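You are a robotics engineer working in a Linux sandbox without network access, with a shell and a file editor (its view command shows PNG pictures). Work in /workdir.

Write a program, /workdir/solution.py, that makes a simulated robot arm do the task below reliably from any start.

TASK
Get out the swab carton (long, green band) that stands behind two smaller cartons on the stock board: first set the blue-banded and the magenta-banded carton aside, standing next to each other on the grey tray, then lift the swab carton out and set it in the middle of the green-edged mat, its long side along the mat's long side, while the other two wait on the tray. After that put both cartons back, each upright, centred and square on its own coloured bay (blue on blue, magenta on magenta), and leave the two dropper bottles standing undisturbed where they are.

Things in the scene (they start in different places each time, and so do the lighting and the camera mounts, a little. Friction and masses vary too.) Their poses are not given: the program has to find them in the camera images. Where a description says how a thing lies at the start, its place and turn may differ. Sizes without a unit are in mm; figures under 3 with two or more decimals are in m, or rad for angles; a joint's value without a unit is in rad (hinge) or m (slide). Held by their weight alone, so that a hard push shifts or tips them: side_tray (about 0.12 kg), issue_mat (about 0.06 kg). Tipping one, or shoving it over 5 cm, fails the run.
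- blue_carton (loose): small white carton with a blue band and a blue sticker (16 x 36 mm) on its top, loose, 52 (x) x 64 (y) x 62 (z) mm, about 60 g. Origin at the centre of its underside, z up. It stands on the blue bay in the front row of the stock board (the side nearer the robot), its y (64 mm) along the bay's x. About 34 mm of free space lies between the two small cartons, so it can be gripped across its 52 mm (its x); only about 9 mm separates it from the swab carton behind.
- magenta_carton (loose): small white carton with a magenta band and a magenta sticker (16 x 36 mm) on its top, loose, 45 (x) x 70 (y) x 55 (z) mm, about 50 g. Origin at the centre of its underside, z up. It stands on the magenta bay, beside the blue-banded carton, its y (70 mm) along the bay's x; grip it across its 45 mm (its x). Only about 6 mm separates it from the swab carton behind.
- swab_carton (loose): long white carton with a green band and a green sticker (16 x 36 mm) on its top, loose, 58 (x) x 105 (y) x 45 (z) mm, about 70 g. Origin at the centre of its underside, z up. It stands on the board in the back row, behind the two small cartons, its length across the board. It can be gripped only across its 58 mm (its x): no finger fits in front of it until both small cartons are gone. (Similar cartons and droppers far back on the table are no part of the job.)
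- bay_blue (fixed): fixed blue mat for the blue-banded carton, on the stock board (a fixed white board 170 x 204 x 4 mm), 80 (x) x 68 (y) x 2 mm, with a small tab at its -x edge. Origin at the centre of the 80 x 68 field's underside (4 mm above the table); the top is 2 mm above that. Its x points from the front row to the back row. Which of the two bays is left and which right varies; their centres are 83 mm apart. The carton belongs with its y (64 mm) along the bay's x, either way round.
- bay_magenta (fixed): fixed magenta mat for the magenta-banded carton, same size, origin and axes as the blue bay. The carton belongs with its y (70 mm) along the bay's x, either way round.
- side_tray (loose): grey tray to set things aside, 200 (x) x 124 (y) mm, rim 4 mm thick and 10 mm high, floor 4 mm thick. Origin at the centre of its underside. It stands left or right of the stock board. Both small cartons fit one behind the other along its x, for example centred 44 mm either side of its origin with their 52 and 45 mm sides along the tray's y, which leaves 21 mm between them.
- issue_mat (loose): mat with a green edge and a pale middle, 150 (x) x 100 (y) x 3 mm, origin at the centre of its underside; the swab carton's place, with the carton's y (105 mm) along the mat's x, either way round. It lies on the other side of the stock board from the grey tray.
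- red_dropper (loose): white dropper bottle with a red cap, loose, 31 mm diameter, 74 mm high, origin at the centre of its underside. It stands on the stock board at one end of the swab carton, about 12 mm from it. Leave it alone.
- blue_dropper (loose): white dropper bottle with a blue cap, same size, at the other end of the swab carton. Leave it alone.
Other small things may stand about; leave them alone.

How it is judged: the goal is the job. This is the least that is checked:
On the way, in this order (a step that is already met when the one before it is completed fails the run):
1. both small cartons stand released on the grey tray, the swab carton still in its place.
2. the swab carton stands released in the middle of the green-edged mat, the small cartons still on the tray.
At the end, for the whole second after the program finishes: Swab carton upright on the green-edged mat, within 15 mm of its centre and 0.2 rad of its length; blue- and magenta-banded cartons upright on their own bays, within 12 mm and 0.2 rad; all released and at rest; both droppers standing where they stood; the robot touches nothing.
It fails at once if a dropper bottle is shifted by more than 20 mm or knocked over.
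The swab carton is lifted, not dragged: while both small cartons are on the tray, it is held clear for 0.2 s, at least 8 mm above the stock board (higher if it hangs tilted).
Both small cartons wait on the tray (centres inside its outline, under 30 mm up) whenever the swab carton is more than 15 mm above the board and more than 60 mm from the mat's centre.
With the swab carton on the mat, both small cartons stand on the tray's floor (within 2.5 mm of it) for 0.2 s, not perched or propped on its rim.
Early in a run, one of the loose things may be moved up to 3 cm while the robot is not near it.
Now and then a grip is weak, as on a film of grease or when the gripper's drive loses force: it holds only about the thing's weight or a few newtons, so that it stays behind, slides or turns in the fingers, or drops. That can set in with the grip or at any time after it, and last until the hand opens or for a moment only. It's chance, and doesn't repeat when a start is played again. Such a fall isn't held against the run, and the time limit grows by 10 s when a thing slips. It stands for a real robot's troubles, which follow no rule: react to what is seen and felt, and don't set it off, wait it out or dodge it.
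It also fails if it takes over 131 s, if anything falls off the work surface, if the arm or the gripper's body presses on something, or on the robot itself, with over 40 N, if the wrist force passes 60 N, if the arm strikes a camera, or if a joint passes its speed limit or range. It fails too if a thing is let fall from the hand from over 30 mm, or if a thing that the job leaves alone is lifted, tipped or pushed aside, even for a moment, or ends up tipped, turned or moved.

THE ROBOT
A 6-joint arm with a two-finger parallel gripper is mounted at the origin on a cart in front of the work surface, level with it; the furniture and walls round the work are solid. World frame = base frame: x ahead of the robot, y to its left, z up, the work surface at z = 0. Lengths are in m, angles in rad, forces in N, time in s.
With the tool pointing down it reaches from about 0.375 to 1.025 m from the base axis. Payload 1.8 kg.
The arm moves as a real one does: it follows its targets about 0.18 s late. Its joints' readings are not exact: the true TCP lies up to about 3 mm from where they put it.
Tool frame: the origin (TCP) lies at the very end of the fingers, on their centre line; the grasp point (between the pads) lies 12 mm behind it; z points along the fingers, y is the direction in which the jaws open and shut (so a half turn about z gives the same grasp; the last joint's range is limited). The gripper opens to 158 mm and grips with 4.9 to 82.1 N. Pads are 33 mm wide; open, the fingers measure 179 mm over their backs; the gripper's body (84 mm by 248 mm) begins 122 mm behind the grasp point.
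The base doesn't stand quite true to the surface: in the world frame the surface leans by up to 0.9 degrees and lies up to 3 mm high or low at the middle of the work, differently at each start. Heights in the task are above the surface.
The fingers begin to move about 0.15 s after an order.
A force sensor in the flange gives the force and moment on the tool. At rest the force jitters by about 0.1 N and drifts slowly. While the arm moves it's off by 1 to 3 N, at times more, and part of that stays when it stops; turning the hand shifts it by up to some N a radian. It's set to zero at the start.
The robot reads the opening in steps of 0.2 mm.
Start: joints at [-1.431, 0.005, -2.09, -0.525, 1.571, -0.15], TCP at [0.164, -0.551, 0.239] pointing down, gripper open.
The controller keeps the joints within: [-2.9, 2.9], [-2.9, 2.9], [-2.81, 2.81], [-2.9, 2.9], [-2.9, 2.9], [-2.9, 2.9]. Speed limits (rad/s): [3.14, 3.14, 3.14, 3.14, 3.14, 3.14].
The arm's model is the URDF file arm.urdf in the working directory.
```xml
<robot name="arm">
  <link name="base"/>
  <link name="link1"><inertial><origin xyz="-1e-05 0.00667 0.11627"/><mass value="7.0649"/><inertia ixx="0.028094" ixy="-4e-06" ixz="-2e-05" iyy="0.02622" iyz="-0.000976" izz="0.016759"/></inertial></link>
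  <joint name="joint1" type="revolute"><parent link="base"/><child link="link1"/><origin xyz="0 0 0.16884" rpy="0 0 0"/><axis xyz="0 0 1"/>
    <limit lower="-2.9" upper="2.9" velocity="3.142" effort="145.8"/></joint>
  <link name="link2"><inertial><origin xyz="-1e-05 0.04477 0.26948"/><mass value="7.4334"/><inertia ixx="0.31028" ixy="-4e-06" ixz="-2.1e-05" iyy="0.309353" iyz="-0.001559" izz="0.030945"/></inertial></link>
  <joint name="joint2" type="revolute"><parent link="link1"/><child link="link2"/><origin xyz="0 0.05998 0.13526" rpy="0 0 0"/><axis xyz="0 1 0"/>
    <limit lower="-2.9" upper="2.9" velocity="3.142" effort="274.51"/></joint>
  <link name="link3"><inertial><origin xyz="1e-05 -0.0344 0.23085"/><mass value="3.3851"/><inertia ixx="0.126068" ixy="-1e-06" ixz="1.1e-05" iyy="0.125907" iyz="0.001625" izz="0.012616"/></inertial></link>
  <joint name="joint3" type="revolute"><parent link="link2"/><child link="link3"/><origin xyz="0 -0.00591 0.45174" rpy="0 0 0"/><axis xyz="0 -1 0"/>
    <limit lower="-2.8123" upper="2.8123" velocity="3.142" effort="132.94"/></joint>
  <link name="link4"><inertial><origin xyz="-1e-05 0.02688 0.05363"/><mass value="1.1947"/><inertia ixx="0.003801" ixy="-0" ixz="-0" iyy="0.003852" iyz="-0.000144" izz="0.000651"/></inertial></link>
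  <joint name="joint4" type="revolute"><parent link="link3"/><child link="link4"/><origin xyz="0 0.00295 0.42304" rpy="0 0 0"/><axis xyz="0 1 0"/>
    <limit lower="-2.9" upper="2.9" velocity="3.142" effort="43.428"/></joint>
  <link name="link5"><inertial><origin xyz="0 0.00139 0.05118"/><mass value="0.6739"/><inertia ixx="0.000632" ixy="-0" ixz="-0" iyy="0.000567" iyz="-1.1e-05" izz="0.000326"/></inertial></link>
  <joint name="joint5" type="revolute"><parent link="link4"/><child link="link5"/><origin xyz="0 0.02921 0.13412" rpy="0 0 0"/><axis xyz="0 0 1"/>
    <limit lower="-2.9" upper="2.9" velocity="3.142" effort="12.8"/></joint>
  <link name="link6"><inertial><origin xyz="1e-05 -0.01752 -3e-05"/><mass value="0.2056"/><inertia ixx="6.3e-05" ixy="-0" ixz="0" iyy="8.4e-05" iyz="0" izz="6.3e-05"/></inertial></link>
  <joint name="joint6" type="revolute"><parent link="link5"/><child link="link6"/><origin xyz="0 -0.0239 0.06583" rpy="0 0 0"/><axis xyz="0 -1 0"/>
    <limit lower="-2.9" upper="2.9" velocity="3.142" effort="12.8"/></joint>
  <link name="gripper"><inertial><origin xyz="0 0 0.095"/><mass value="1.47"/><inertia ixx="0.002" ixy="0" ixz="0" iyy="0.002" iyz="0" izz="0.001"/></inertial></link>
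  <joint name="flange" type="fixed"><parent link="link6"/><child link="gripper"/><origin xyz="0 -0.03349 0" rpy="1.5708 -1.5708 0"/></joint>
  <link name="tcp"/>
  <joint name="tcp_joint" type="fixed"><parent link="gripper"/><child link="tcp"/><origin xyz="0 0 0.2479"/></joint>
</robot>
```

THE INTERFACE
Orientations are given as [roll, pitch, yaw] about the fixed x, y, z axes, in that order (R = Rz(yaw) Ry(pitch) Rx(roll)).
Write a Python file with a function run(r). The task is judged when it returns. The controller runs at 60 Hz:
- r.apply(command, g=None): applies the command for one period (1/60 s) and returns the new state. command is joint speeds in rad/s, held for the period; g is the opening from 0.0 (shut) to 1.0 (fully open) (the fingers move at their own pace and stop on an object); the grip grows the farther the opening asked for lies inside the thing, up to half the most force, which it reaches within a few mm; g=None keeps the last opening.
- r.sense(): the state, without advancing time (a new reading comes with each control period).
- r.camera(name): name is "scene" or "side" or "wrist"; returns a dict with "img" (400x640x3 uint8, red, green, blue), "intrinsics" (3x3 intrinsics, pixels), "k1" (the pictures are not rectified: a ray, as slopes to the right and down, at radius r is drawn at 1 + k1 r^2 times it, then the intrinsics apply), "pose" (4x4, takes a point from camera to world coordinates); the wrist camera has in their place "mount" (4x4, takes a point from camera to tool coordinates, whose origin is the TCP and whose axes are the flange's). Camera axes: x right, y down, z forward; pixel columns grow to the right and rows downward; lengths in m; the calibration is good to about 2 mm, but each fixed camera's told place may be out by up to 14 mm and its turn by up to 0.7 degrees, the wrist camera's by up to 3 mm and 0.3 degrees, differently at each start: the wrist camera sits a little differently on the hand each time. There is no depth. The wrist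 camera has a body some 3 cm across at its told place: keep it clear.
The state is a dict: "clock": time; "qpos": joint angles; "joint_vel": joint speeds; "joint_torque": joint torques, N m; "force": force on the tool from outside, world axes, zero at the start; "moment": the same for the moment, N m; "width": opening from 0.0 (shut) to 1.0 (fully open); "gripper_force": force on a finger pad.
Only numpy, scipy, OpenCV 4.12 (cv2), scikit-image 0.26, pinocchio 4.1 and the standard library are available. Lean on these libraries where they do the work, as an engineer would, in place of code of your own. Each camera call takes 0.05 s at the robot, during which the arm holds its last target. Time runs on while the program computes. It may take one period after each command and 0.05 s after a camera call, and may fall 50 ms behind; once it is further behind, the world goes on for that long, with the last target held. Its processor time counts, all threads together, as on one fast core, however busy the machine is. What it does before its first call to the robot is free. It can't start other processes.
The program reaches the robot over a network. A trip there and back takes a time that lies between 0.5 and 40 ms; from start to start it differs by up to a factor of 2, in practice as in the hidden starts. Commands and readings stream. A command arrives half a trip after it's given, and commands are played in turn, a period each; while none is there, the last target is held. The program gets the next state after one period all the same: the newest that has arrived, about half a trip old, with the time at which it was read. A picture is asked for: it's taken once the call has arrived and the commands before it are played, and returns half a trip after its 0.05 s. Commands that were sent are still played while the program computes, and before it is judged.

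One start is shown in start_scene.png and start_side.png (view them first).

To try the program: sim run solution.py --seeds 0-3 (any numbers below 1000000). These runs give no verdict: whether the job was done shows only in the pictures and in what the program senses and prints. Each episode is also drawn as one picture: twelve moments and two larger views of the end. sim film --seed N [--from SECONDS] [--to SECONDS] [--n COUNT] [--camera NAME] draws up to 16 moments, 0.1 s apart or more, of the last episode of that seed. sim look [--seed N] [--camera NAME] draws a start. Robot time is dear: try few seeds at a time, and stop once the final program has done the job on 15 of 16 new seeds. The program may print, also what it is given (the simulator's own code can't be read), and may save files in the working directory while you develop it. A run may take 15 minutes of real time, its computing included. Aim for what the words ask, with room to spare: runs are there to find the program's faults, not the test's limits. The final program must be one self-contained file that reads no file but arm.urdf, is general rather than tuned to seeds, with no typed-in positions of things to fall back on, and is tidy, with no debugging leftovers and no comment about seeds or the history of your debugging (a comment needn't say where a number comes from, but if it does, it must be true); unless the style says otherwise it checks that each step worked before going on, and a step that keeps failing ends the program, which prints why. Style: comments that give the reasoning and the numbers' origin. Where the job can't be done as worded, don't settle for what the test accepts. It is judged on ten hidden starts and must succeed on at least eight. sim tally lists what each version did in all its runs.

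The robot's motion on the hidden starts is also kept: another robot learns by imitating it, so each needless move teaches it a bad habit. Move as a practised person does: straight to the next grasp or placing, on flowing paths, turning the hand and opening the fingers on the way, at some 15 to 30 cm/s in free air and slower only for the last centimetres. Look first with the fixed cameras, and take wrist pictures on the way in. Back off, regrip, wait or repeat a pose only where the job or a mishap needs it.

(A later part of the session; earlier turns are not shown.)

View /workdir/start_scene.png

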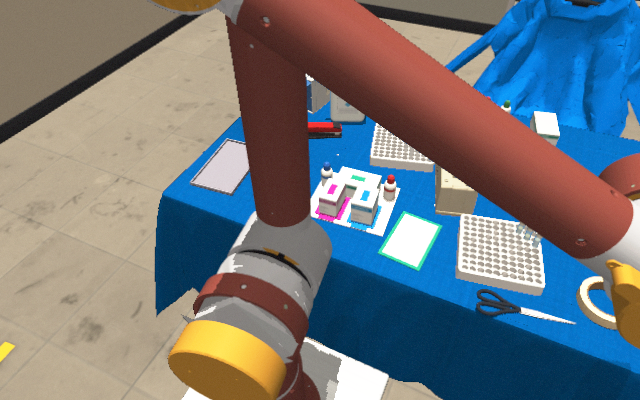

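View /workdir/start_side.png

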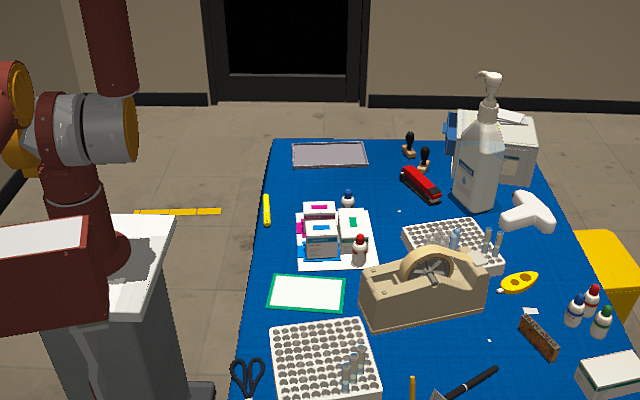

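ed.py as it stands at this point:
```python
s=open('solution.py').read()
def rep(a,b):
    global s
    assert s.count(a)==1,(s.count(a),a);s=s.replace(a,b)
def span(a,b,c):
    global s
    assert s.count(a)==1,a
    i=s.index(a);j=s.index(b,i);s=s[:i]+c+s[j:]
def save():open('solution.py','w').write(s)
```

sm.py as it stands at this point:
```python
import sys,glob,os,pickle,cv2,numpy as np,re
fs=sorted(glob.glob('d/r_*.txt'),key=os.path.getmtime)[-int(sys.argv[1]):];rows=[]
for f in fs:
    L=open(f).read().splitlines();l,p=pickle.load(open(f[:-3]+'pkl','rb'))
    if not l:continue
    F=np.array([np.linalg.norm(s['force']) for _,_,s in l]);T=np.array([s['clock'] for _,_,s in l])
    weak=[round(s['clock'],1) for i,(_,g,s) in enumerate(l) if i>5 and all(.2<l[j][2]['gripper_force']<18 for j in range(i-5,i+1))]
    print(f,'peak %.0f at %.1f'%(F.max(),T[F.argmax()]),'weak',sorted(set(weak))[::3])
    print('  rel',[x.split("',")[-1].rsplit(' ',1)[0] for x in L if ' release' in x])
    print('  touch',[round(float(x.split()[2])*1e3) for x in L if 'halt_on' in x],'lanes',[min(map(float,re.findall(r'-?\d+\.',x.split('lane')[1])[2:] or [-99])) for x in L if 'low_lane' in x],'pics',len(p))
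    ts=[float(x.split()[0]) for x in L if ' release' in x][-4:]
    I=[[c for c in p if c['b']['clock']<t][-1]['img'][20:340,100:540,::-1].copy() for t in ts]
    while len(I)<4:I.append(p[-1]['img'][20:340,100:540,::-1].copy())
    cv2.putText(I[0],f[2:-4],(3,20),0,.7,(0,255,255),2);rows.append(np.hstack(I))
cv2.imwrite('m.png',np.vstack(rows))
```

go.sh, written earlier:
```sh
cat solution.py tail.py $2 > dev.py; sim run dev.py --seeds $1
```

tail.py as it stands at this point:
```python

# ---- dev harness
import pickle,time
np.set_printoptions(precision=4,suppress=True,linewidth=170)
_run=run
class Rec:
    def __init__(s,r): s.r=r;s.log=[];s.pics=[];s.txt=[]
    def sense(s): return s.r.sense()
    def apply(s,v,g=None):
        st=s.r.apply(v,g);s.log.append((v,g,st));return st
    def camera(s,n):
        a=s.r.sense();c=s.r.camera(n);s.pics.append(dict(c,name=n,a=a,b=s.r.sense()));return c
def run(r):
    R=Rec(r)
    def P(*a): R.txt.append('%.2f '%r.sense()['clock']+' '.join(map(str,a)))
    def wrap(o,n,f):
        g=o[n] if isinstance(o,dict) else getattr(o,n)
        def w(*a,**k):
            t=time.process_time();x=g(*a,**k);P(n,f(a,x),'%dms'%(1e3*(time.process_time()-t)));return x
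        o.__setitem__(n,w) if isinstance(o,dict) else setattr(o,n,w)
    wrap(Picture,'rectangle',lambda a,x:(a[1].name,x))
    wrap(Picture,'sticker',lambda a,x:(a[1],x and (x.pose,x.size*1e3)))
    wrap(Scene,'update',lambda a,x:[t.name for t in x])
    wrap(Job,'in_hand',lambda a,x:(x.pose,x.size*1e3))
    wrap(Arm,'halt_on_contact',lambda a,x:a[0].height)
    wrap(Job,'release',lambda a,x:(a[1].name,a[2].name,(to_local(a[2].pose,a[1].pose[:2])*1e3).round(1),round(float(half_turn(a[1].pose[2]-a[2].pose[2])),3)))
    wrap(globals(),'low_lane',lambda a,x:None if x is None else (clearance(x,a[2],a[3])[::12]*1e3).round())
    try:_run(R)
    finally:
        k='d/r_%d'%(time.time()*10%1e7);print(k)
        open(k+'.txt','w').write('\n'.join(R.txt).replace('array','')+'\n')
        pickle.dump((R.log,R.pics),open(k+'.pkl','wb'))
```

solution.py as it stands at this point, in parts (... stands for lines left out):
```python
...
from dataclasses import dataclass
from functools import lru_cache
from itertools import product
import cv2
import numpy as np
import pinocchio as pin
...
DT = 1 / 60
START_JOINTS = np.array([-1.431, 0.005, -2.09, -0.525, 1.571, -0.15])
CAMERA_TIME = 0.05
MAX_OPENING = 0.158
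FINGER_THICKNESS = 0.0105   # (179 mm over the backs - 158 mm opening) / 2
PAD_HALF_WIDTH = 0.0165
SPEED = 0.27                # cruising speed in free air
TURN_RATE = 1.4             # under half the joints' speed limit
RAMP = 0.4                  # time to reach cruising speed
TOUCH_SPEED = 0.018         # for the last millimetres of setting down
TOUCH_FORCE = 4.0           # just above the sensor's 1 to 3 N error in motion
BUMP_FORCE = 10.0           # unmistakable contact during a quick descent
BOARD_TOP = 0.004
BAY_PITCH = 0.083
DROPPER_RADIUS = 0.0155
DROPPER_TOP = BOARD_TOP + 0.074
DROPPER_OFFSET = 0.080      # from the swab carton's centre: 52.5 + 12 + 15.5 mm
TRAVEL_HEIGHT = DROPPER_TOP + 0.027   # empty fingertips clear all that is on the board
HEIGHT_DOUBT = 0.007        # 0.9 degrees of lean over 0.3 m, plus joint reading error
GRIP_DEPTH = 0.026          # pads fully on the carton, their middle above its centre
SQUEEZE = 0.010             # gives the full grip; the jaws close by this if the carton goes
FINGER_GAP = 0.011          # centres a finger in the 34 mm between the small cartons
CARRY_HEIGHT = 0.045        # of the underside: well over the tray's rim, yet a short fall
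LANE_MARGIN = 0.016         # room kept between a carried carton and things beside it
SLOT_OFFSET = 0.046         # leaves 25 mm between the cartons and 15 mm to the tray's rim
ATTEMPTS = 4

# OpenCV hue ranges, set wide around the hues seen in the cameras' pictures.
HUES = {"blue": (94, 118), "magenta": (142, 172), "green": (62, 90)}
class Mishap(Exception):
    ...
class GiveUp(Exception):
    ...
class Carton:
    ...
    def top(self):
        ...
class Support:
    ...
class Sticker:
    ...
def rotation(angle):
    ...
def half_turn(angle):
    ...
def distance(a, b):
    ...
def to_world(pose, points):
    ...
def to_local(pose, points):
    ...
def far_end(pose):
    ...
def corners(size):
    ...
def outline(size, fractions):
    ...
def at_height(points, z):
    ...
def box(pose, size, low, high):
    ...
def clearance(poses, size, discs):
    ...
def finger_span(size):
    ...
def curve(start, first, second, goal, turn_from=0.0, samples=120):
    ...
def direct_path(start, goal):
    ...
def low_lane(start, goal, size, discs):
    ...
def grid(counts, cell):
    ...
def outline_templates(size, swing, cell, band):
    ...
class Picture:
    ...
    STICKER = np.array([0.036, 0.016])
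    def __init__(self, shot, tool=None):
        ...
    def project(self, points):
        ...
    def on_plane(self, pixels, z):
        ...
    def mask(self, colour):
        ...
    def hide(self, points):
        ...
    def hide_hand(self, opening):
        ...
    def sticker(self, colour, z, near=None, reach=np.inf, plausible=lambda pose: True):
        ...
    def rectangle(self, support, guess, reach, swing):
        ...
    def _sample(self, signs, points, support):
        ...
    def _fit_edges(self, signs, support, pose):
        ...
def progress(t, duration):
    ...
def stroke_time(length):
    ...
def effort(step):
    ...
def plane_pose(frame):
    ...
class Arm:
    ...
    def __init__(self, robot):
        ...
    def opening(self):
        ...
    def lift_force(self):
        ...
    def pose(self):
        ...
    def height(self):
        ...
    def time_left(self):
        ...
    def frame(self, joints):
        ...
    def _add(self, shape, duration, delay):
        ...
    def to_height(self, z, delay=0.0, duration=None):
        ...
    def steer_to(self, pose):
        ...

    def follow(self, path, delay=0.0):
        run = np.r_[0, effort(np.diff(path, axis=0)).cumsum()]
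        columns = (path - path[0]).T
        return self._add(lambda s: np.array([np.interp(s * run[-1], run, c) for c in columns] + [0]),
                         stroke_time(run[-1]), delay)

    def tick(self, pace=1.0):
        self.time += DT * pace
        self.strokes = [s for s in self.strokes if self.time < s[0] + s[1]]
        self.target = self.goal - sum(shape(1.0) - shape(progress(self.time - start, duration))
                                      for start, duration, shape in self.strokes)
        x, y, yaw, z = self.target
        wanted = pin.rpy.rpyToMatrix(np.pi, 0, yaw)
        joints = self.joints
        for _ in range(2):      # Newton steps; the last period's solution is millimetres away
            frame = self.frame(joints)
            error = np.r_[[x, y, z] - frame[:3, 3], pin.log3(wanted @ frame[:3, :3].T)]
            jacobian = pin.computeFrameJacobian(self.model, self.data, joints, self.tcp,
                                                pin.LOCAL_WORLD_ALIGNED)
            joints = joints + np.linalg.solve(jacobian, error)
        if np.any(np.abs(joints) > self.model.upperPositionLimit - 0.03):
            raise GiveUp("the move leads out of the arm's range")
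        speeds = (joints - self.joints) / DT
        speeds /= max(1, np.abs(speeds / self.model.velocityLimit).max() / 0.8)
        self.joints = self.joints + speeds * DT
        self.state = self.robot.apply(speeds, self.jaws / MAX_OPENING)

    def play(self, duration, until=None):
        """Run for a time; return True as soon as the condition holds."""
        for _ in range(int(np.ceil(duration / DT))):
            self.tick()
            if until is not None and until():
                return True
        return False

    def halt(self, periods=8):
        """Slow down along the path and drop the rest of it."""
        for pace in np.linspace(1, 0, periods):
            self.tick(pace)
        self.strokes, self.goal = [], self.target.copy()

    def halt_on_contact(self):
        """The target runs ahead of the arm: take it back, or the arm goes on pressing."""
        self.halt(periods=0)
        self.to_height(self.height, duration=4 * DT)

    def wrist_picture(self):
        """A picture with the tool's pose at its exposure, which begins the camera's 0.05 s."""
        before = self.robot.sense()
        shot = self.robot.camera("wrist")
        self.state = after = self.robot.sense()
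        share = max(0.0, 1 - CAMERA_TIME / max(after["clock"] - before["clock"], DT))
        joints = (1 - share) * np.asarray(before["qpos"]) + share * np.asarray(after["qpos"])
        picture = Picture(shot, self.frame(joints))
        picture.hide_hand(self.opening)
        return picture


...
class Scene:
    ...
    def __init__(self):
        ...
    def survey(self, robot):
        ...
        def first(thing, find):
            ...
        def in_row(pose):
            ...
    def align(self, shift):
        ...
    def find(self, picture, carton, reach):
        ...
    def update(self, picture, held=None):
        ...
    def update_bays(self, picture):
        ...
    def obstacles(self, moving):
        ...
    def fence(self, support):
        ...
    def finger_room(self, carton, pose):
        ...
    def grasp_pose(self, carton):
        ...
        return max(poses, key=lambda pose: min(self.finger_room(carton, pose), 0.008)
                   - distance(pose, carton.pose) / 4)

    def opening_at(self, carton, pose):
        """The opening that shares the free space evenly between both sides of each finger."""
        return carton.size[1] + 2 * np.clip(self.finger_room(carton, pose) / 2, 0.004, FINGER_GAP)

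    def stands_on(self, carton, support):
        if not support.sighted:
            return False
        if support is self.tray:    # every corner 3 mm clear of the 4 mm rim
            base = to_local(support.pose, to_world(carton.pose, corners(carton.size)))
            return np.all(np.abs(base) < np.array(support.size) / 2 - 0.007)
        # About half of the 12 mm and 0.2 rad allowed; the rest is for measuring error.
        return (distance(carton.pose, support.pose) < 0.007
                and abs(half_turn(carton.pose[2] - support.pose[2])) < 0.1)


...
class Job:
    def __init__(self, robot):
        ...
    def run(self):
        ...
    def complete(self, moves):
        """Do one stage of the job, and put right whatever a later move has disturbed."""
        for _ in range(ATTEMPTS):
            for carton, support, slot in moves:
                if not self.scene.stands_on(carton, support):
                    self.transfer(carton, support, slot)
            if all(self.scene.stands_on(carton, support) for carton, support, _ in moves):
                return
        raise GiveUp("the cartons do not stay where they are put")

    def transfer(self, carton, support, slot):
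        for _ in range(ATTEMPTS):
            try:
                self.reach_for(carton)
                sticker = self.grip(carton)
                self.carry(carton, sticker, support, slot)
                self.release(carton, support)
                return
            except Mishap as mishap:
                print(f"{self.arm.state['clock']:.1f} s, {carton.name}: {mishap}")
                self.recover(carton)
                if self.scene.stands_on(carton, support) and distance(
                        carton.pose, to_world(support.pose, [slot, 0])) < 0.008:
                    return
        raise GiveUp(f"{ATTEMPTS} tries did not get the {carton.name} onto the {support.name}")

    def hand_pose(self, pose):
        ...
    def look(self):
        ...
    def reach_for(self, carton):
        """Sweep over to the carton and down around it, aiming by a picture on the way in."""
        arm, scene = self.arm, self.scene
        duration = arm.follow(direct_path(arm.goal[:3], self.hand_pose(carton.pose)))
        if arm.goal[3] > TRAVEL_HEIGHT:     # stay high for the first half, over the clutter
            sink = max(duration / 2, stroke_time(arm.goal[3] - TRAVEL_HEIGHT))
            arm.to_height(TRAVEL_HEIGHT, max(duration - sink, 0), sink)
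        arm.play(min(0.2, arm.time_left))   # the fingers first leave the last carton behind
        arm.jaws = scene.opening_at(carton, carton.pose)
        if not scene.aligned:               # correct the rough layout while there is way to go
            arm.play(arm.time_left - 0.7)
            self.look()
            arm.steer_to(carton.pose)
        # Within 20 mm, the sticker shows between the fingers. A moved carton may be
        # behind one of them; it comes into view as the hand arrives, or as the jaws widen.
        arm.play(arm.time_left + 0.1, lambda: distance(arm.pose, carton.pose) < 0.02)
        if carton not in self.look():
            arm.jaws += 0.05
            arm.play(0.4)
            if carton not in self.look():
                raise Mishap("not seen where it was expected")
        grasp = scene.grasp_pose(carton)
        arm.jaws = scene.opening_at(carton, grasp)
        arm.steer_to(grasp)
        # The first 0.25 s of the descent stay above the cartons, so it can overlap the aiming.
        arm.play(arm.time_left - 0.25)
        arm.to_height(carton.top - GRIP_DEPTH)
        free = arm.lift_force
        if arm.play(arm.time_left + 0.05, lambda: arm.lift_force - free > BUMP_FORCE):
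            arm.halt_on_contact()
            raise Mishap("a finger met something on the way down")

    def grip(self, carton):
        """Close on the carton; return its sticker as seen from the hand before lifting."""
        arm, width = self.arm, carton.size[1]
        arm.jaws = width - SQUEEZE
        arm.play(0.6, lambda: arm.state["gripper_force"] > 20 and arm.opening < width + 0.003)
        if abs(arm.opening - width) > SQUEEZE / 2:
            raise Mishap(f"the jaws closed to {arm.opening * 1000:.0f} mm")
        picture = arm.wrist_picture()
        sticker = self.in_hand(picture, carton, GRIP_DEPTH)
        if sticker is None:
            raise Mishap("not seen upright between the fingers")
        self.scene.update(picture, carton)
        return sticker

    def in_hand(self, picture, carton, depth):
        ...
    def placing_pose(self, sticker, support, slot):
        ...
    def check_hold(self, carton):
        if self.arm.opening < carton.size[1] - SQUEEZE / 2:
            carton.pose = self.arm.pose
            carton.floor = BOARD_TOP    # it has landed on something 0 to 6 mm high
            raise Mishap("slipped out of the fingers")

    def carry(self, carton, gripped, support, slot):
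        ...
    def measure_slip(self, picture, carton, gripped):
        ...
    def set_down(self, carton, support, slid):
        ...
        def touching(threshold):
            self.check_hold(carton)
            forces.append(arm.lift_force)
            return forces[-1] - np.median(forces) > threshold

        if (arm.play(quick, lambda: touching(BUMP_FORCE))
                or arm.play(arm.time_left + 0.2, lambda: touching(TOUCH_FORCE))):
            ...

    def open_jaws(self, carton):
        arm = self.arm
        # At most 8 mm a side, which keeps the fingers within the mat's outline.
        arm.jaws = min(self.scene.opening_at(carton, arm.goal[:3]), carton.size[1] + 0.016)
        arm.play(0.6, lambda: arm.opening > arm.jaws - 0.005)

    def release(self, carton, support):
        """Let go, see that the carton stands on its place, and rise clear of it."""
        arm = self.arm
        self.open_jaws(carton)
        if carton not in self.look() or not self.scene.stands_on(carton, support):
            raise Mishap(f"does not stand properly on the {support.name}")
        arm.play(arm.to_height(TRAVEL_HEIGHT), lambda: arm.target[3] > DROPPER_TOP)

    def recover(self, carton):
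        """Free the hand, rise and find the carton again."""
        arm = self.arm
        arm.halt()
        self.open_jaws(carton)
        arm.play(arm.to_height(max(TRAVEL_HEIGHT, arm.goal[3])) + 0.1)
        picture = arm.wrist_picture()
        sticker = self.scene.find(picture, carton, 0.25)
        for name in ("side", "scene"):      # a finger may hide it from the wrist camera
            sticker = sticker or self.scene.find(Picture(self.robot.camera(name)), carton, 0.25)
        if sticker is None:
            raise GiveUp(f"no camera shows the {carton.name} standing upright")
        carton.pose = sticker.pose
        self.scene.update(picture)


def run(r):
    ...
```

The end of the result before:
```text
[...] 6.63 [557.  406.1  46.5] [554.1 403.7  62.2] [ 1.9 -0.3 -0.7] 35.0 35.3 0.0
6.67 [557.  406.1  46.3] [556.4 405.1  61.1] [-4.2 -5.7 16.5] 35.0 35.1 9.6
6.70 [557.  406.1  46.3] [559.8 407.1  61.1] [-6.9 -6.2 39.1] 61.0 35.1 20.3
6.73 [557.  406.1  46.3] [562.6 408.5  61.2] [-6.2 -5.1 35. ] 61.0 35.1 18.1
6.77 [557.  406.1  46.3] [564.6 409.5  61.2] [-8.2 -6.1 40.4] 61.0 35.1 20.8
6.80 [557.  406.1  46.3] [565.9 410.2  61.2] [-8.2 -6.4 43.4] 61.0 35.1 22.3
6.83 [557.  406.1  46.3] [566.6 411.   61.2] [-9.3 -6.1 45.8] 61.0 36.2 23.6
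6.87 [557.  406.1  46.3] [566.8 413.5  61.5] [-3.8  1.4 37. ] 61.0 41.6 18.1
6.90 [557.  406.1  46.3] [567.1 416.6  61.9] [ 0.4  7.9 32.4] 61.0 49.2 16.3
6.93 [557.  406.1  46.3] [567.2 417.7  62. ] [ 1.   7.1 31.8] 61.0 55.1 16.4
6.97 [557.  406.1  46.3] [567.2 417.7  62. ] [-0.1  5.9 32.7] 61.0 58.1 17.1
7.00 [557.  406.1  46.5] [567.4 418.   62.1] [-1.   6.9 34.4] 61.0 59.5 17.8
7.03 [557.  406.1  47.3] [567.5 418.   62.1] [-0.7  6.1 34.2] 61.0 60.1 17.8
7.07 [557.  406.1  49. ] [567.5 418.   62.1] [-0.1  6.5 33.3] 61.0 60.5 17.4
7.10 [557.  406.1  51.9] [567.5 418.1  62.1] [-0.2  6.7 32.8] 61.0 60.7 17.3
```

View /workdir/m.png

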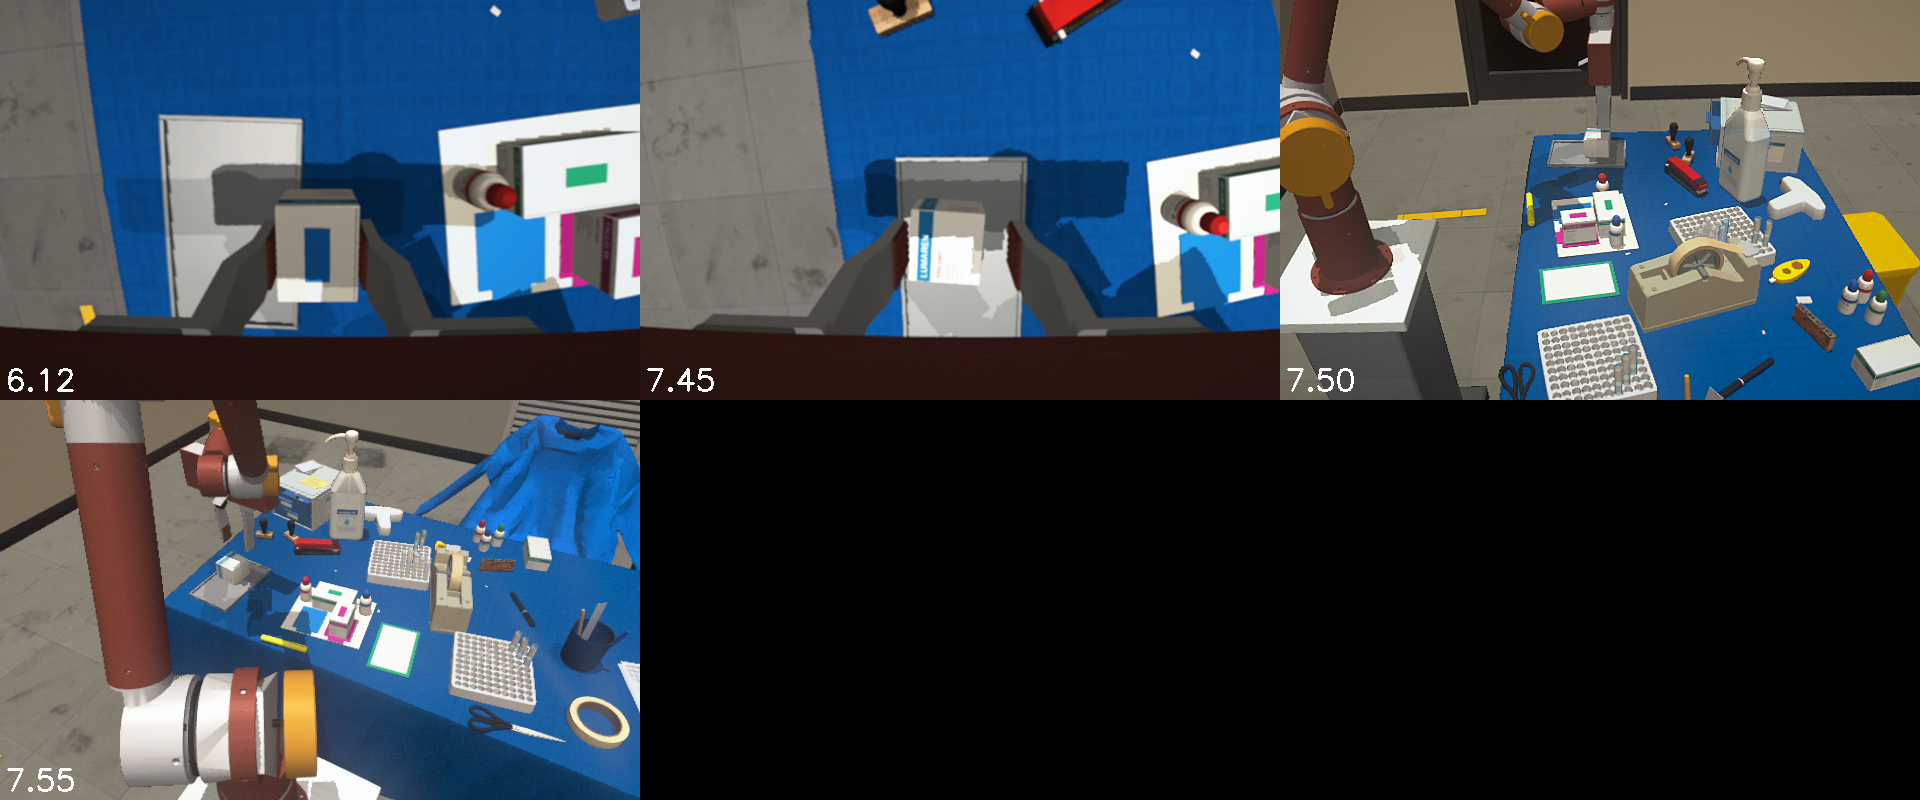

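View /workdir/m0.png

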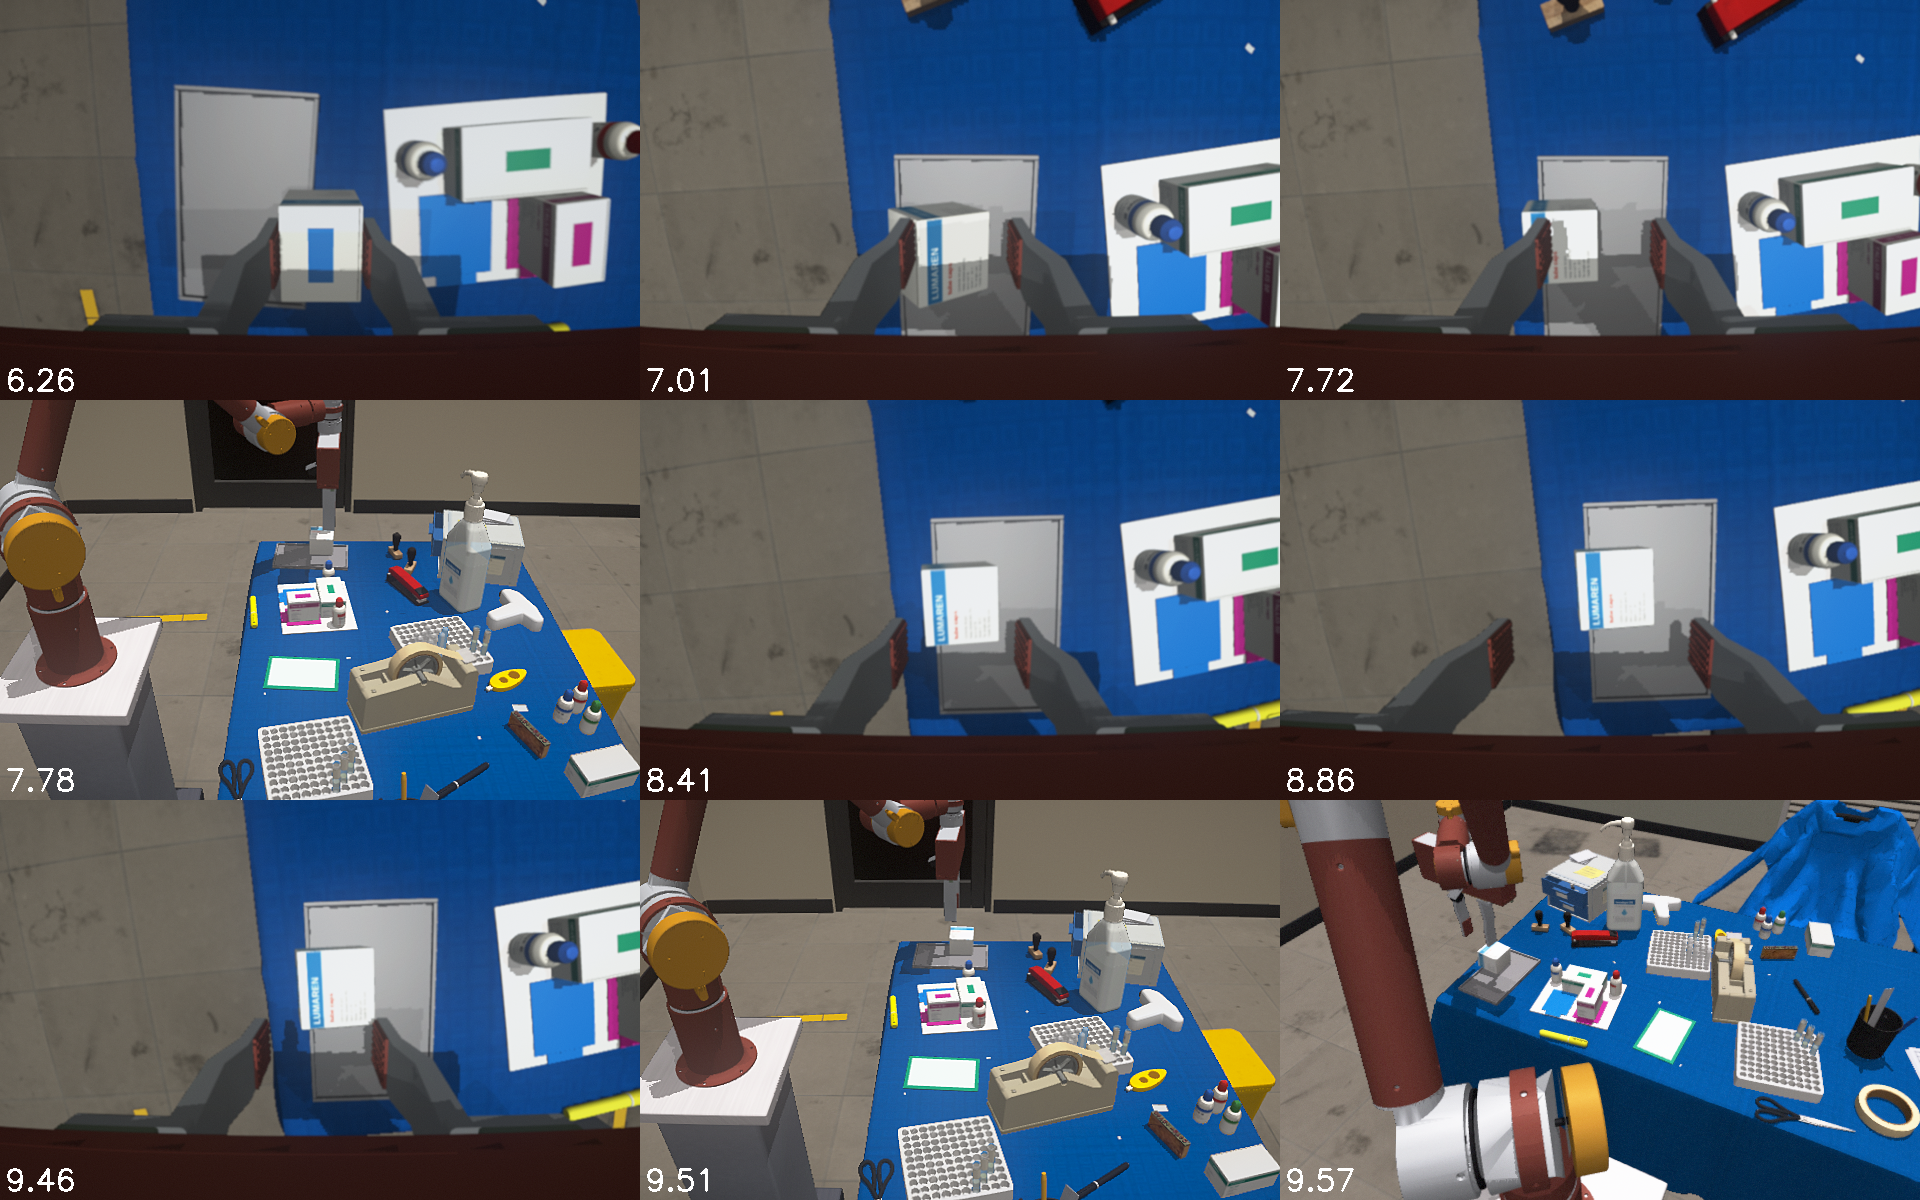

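```bash
cd /workdir; grep -E "^(3[7-9]|4[0-2])\." d/r_2183232.txt | grep -E "in_hand|halt|'blue'|bay"; python3 - <<'E'
from ed import *
span("    def halt(self","    def wrist_picture",'''    def halt(self):
        """Drop all strokes. A descending target is ahead of the arm, so it is taken back."""
        self.strokes, self.goal = [], self.target.copy()
        self.to_height(max(self.height, self.goal[3]), duration=4 * DT)

''')
rep('''    def tick(self, pace=1.0):
        self.time += DT * pace''','''    def tick(self):
        self.time += DT''')
rep("            arm.halt_on_contact()\n            raise","            raise")
rep("arm.halt_on_contact()","arm.halt()")
rep("        if self.arm.opening < carton.size[1] - SQUEEZE / 2:","        if self.arm.opening < carton.size[1] - EMPTY_MARGIN:")
rep("FINGER_GAP = ","EMPTY_MARGIN = 0.002        # a held carton reads only about 0.2 mm under its width\nFINGER_GAP = ")
span('        arm.play(0.6, lambda: arm.state["gripper_force"]',"            raise Mishap(f\"the jaws",'''        arm.play(0.6, lambda: arm.state["gripper_force"] > 20)      # half the full grip
        # A carton leaning on an edge reads wider; it squares up in the jaws once lifted.
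        if not -EMPTY_MARGIN < arm.opening - width < 0.012:
''')
span("                self.recover(carton)","        raise GiveUp(f\"{ATT",'''                if self.recover(carton) and self.scene.stands_on(carton, support, slot):
                    return
''')
rep('''        """Free the hand, rise and find the carton again."""''','''        """Free the hand, rise and find the carton; return whether the wrist camera saw it."""''')
rep('''        self.open_jaws(carton)
        arm.play(arm.to_height(max(TRAVEL_HEIGHT, arm.goal[3])) + 0.1)
''','''        if arm.opening > arm.jaws + SQUEEZE - EMPTY_MARGIN:     # still gripping
            self.open_jaws(carton)
        arm.play(arm.to_height(max(TRAVEL_HEIGHT, arm.goal[3])) - 0.2)
        arm.jaws = carton.size[1] + 2 * FINGER_GAP
        arm.play(0.35)
''')
rep("        self.scene.update(picture)\n","        return carton in self.scene.update(picture)\n")
span("    def stands_on","        # About half",'''    def stands_on(self, carton, support, slot):
        if not support.sighted:
            return False
        if support is self.tray:    # in its own half, every corner 3 mm clear of the 4 mm rim
            base = to_local(support.pose, to_world(carton.pose, corners(carton.size)))
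            return (np.all(base[:, 0] * slot > 0)
                    and np.all(np.abs(base) < np.array(support.size) / 2 - 0.007))
''')
rep("if not self.scene.stands_on(carton, support):","if not self.scene.stands_on(carton, support, slot):")
rep("all(self.scene.stands_on(carton, support) for carton, support, _ in moves)","all(self.scene.stands_on(*move) for move in moves)")
rep("or not self.scene.stands_on(carton, support)","or not self.scene.stands_on(carton, support, slot)")
rep("self.release(carton, support)","self.release(carton, support, slot)");rep("release(self, carton, support)","release(self, carton, support, slot)")
save()
E
sed -i "s/'halt_on_contact'/'halt'/" tail.py; sed -i "s/'halt_on'/'halt'/" sm.py; sh go.sh 10-13 drop.py | grep -v drawn; python3 sm.py 4
```

View /workdir/m.png

```text
37.83 sticker ('blue', None) 3ms
37.88 sticker ('blue', None) 1ms
37.93 sticker ('blue', (([ 0.4813,  0.3127, -0.2199]), ([35.6085, 12.6131]))) 2ms
37.93 sticker ('blue', None) 0ms
37.93 rectangle ('magenta bay', ([ 0.4963,  0.2271, -0.1362])) 1ms
38.87 sticker ('blue', (([ 0.4618,  0.3003, -0.1705]), ([34.8988, 14.6749]))) 3ms
38.87 rectangle ('magenta bay', ([ 0.4976,  0.2277, -0.1292])) 5ms
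40.02 sticker ('blue', (([ 0.4624,  0.3044, -0.1551]), ([35.0491, 14.7693]))) 2ms
40.02 in_hand (([-0.0001,  0.0034,  0.0142]), ([35.0491, 14.7693])) 4ms
40.02 rectangle ('magenta bay', ([ 0.4972,  0.2276, -0.1314])) 2ms
41.08 sticker ('blue', (([ 0.4732,  0.2258, -0.1477]), ([35.0529, 14.7841]))) 2ms
41.08 in_hand (([0.0002, 0.0035, 0.0149]), ([35.0529, 14.7841])) 4ms
41.08 rectangle ('magenta bay', None) 1ms
41.96 halt_on_contact 0.045891749665887105 0ms
42.24 sticker ('blue', (([ 0.487 ,  0.1377, -0.1431]), ([35.2931, 15.0827]))) 0ms
42.24 rectangle ('magenta bay', None) 5ms
seed 10: ran (50.61 s, 0.74 s of it while the program computed)
  peaks (forces smoothed over 0.04 s; joint_speed as a share of its limit): {'wrist_N': 35.55, 'joint_speed': 0.43}
  printed:
    induced at 6.0 magenta carton tray
    6.5 s, magenta carton: slipped out of the fingers
    induced at 15.2 blue carton tray
    15.7 s, blue carton: slipped out of the fingers
    induced at 24.0 swab carton mat
    24.4 s, swab carton: slipped out of the fingers
    induced at 34.6 blue carton blue bay
    35.0 s, blue carton: slipped out of the fingers
    induced at 43.7 magenta carton magenta bay
    44.1 s, magenta carton: slipped out of the fingers
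    Done: the swab carton is on the mat and both small cartons are on their bays.
    d/r_2184751
seed 11: ran (26.4 s, 0.47 s of it while the program computed)
  peaks (forces smoothed over 0.04 s; joint_speed as a share of its limit): {'wrist_N': 34.44, 'joint_speed': 0.43}
  printed:
    induced at 5.6 blue carton tray
    5.4 s, blue carton: slipped out of the fingers
    induced at 14.1 magenta carton tray
    14.8 s, magenta carton: does not stand properly on the tray
    induced at 19.7 swab carton mat
    20.2 s, swab carton: slipped out of the fingers
    21.9 s, swab carton: not seen where it was expected
    23.2 s, swab carton: not seen where it was expected
    24.4 s, swab carton: not seen where it was expected
    Stopped: 4 tries did not get the swab carton onto the mat.
    d/r_2184650
seed 12: ran (51.13 s, 0.74 s of it while the program computed)
  peaks (forces smoothed over 0.04 s; joint_speed as a share of its limit): {'wrist_N': 15.47, 'joint_speed': 0.41}
  printed:
    induced at 6.1 magenta carton tray
    6.6 s, magenta carton: slipped out of the fingers
    induced at 15.7 blue carton tray
    16.1 s, blue carton: slipped out of the fingers
    induced at 24.4 swab carton mat
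    24.9 s, swab carton: slipped out of the fingers
    induced at 35.1 blue carton blue bay
    35.5 s, blue carton: slipped out of the fingers
    induced at 44.2 magenta carton magenta bay
    44.6 s, magenta carton: slipped out of the fingers
    Done: the swab carton is on the mat and both small cartons are on their bays.
    d/r_2184729
seed 13: ran (38.66 s, 0.55 s of it while the program computed)
  peaks (forces smoothed over 0.04 s; joint_speed as a share of its limit): {'wrist_N': 8.17, 'joint_speed': 0.41}
  printed:
    induced at 5.5 magenta carton tray
    5.9 s, magenta carton: slipped out of the fingers
    induced at 15.6 blue carton tray
    16.1 s, blue carton: slipped out of the fingers
    induced at 25.5 swab carton mat
    26.0 s, swab carton: slipped out of the fingers
    induced at 36.2 blue carton blue bay
    36.6 s, blue carton: slipped out of the fingers
    Stopped: no camera shows the blue carton standing upright.
    d/r_2184659
4 run
d/r_2184650.txt peak 50 at 14.5 weak [5.1, 5.4, 14.9]
  rel [' ([-46.1,   0.2]), 0.002)']
  touch [65, 39, 54, 55, 122, 105, 105, 105] lanes [15.0, 16.0, 18.0, -99.0] pics 31
d/r_2184659.txt peak 20 at 20.3 weak []
  rel [' ([45. ,  0.4]), -0.006)', ' ([-47.5,   0.5]), 0.004)', ' ([ 3.6, -1.4]), -0.011)']
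  touch [73, 39, 81, 46, 64, 27, 81] lanes [23.0, 42.0, 21.0, 19.0, 13.0, 17.0, 32.0] pics 31
d/r_2184729.txt peak 25 at 39.9 weak []
  rel [' ([45.2,  5.7]), 0.009)', ' ([-45.7,   0.1]), 0.007)', ' ([-0.2, -1.3]), 0.007)', ' ([0.2, 0.6]), -0.006)', ' ([0.4, 1. ]), -0.003)']
  touch [74, 38, 81, 41, 64, 23, 81, 48, 75, 41] lanes [14.0, 39.0, 25.0, 18.0, 16.0, 24.0, 27.0, 27.0, 22.0, 16.0] pics 44
d/r_2184751.txt peak 44 at 15.8 weak [15.9]
  rel [' ([46.3,  0.8]), -0.009)', ' ([-44.9,   0.5]), 0.003)', ' ([ 1.3, -0.3]), -0.012)', ' ([ 1.9, -6.2]), -0.006)', ' ([ 1.9, -2.5]), -0.0)']
  touch [74, 35, 69, 42, 63, 21, 80, 46, 75, 37] lanes [12.0, 39.0, 17.0, 25.0, 25.0, 18.0, 36.0, 35.0, 17.0, 17.0] pics 47
```

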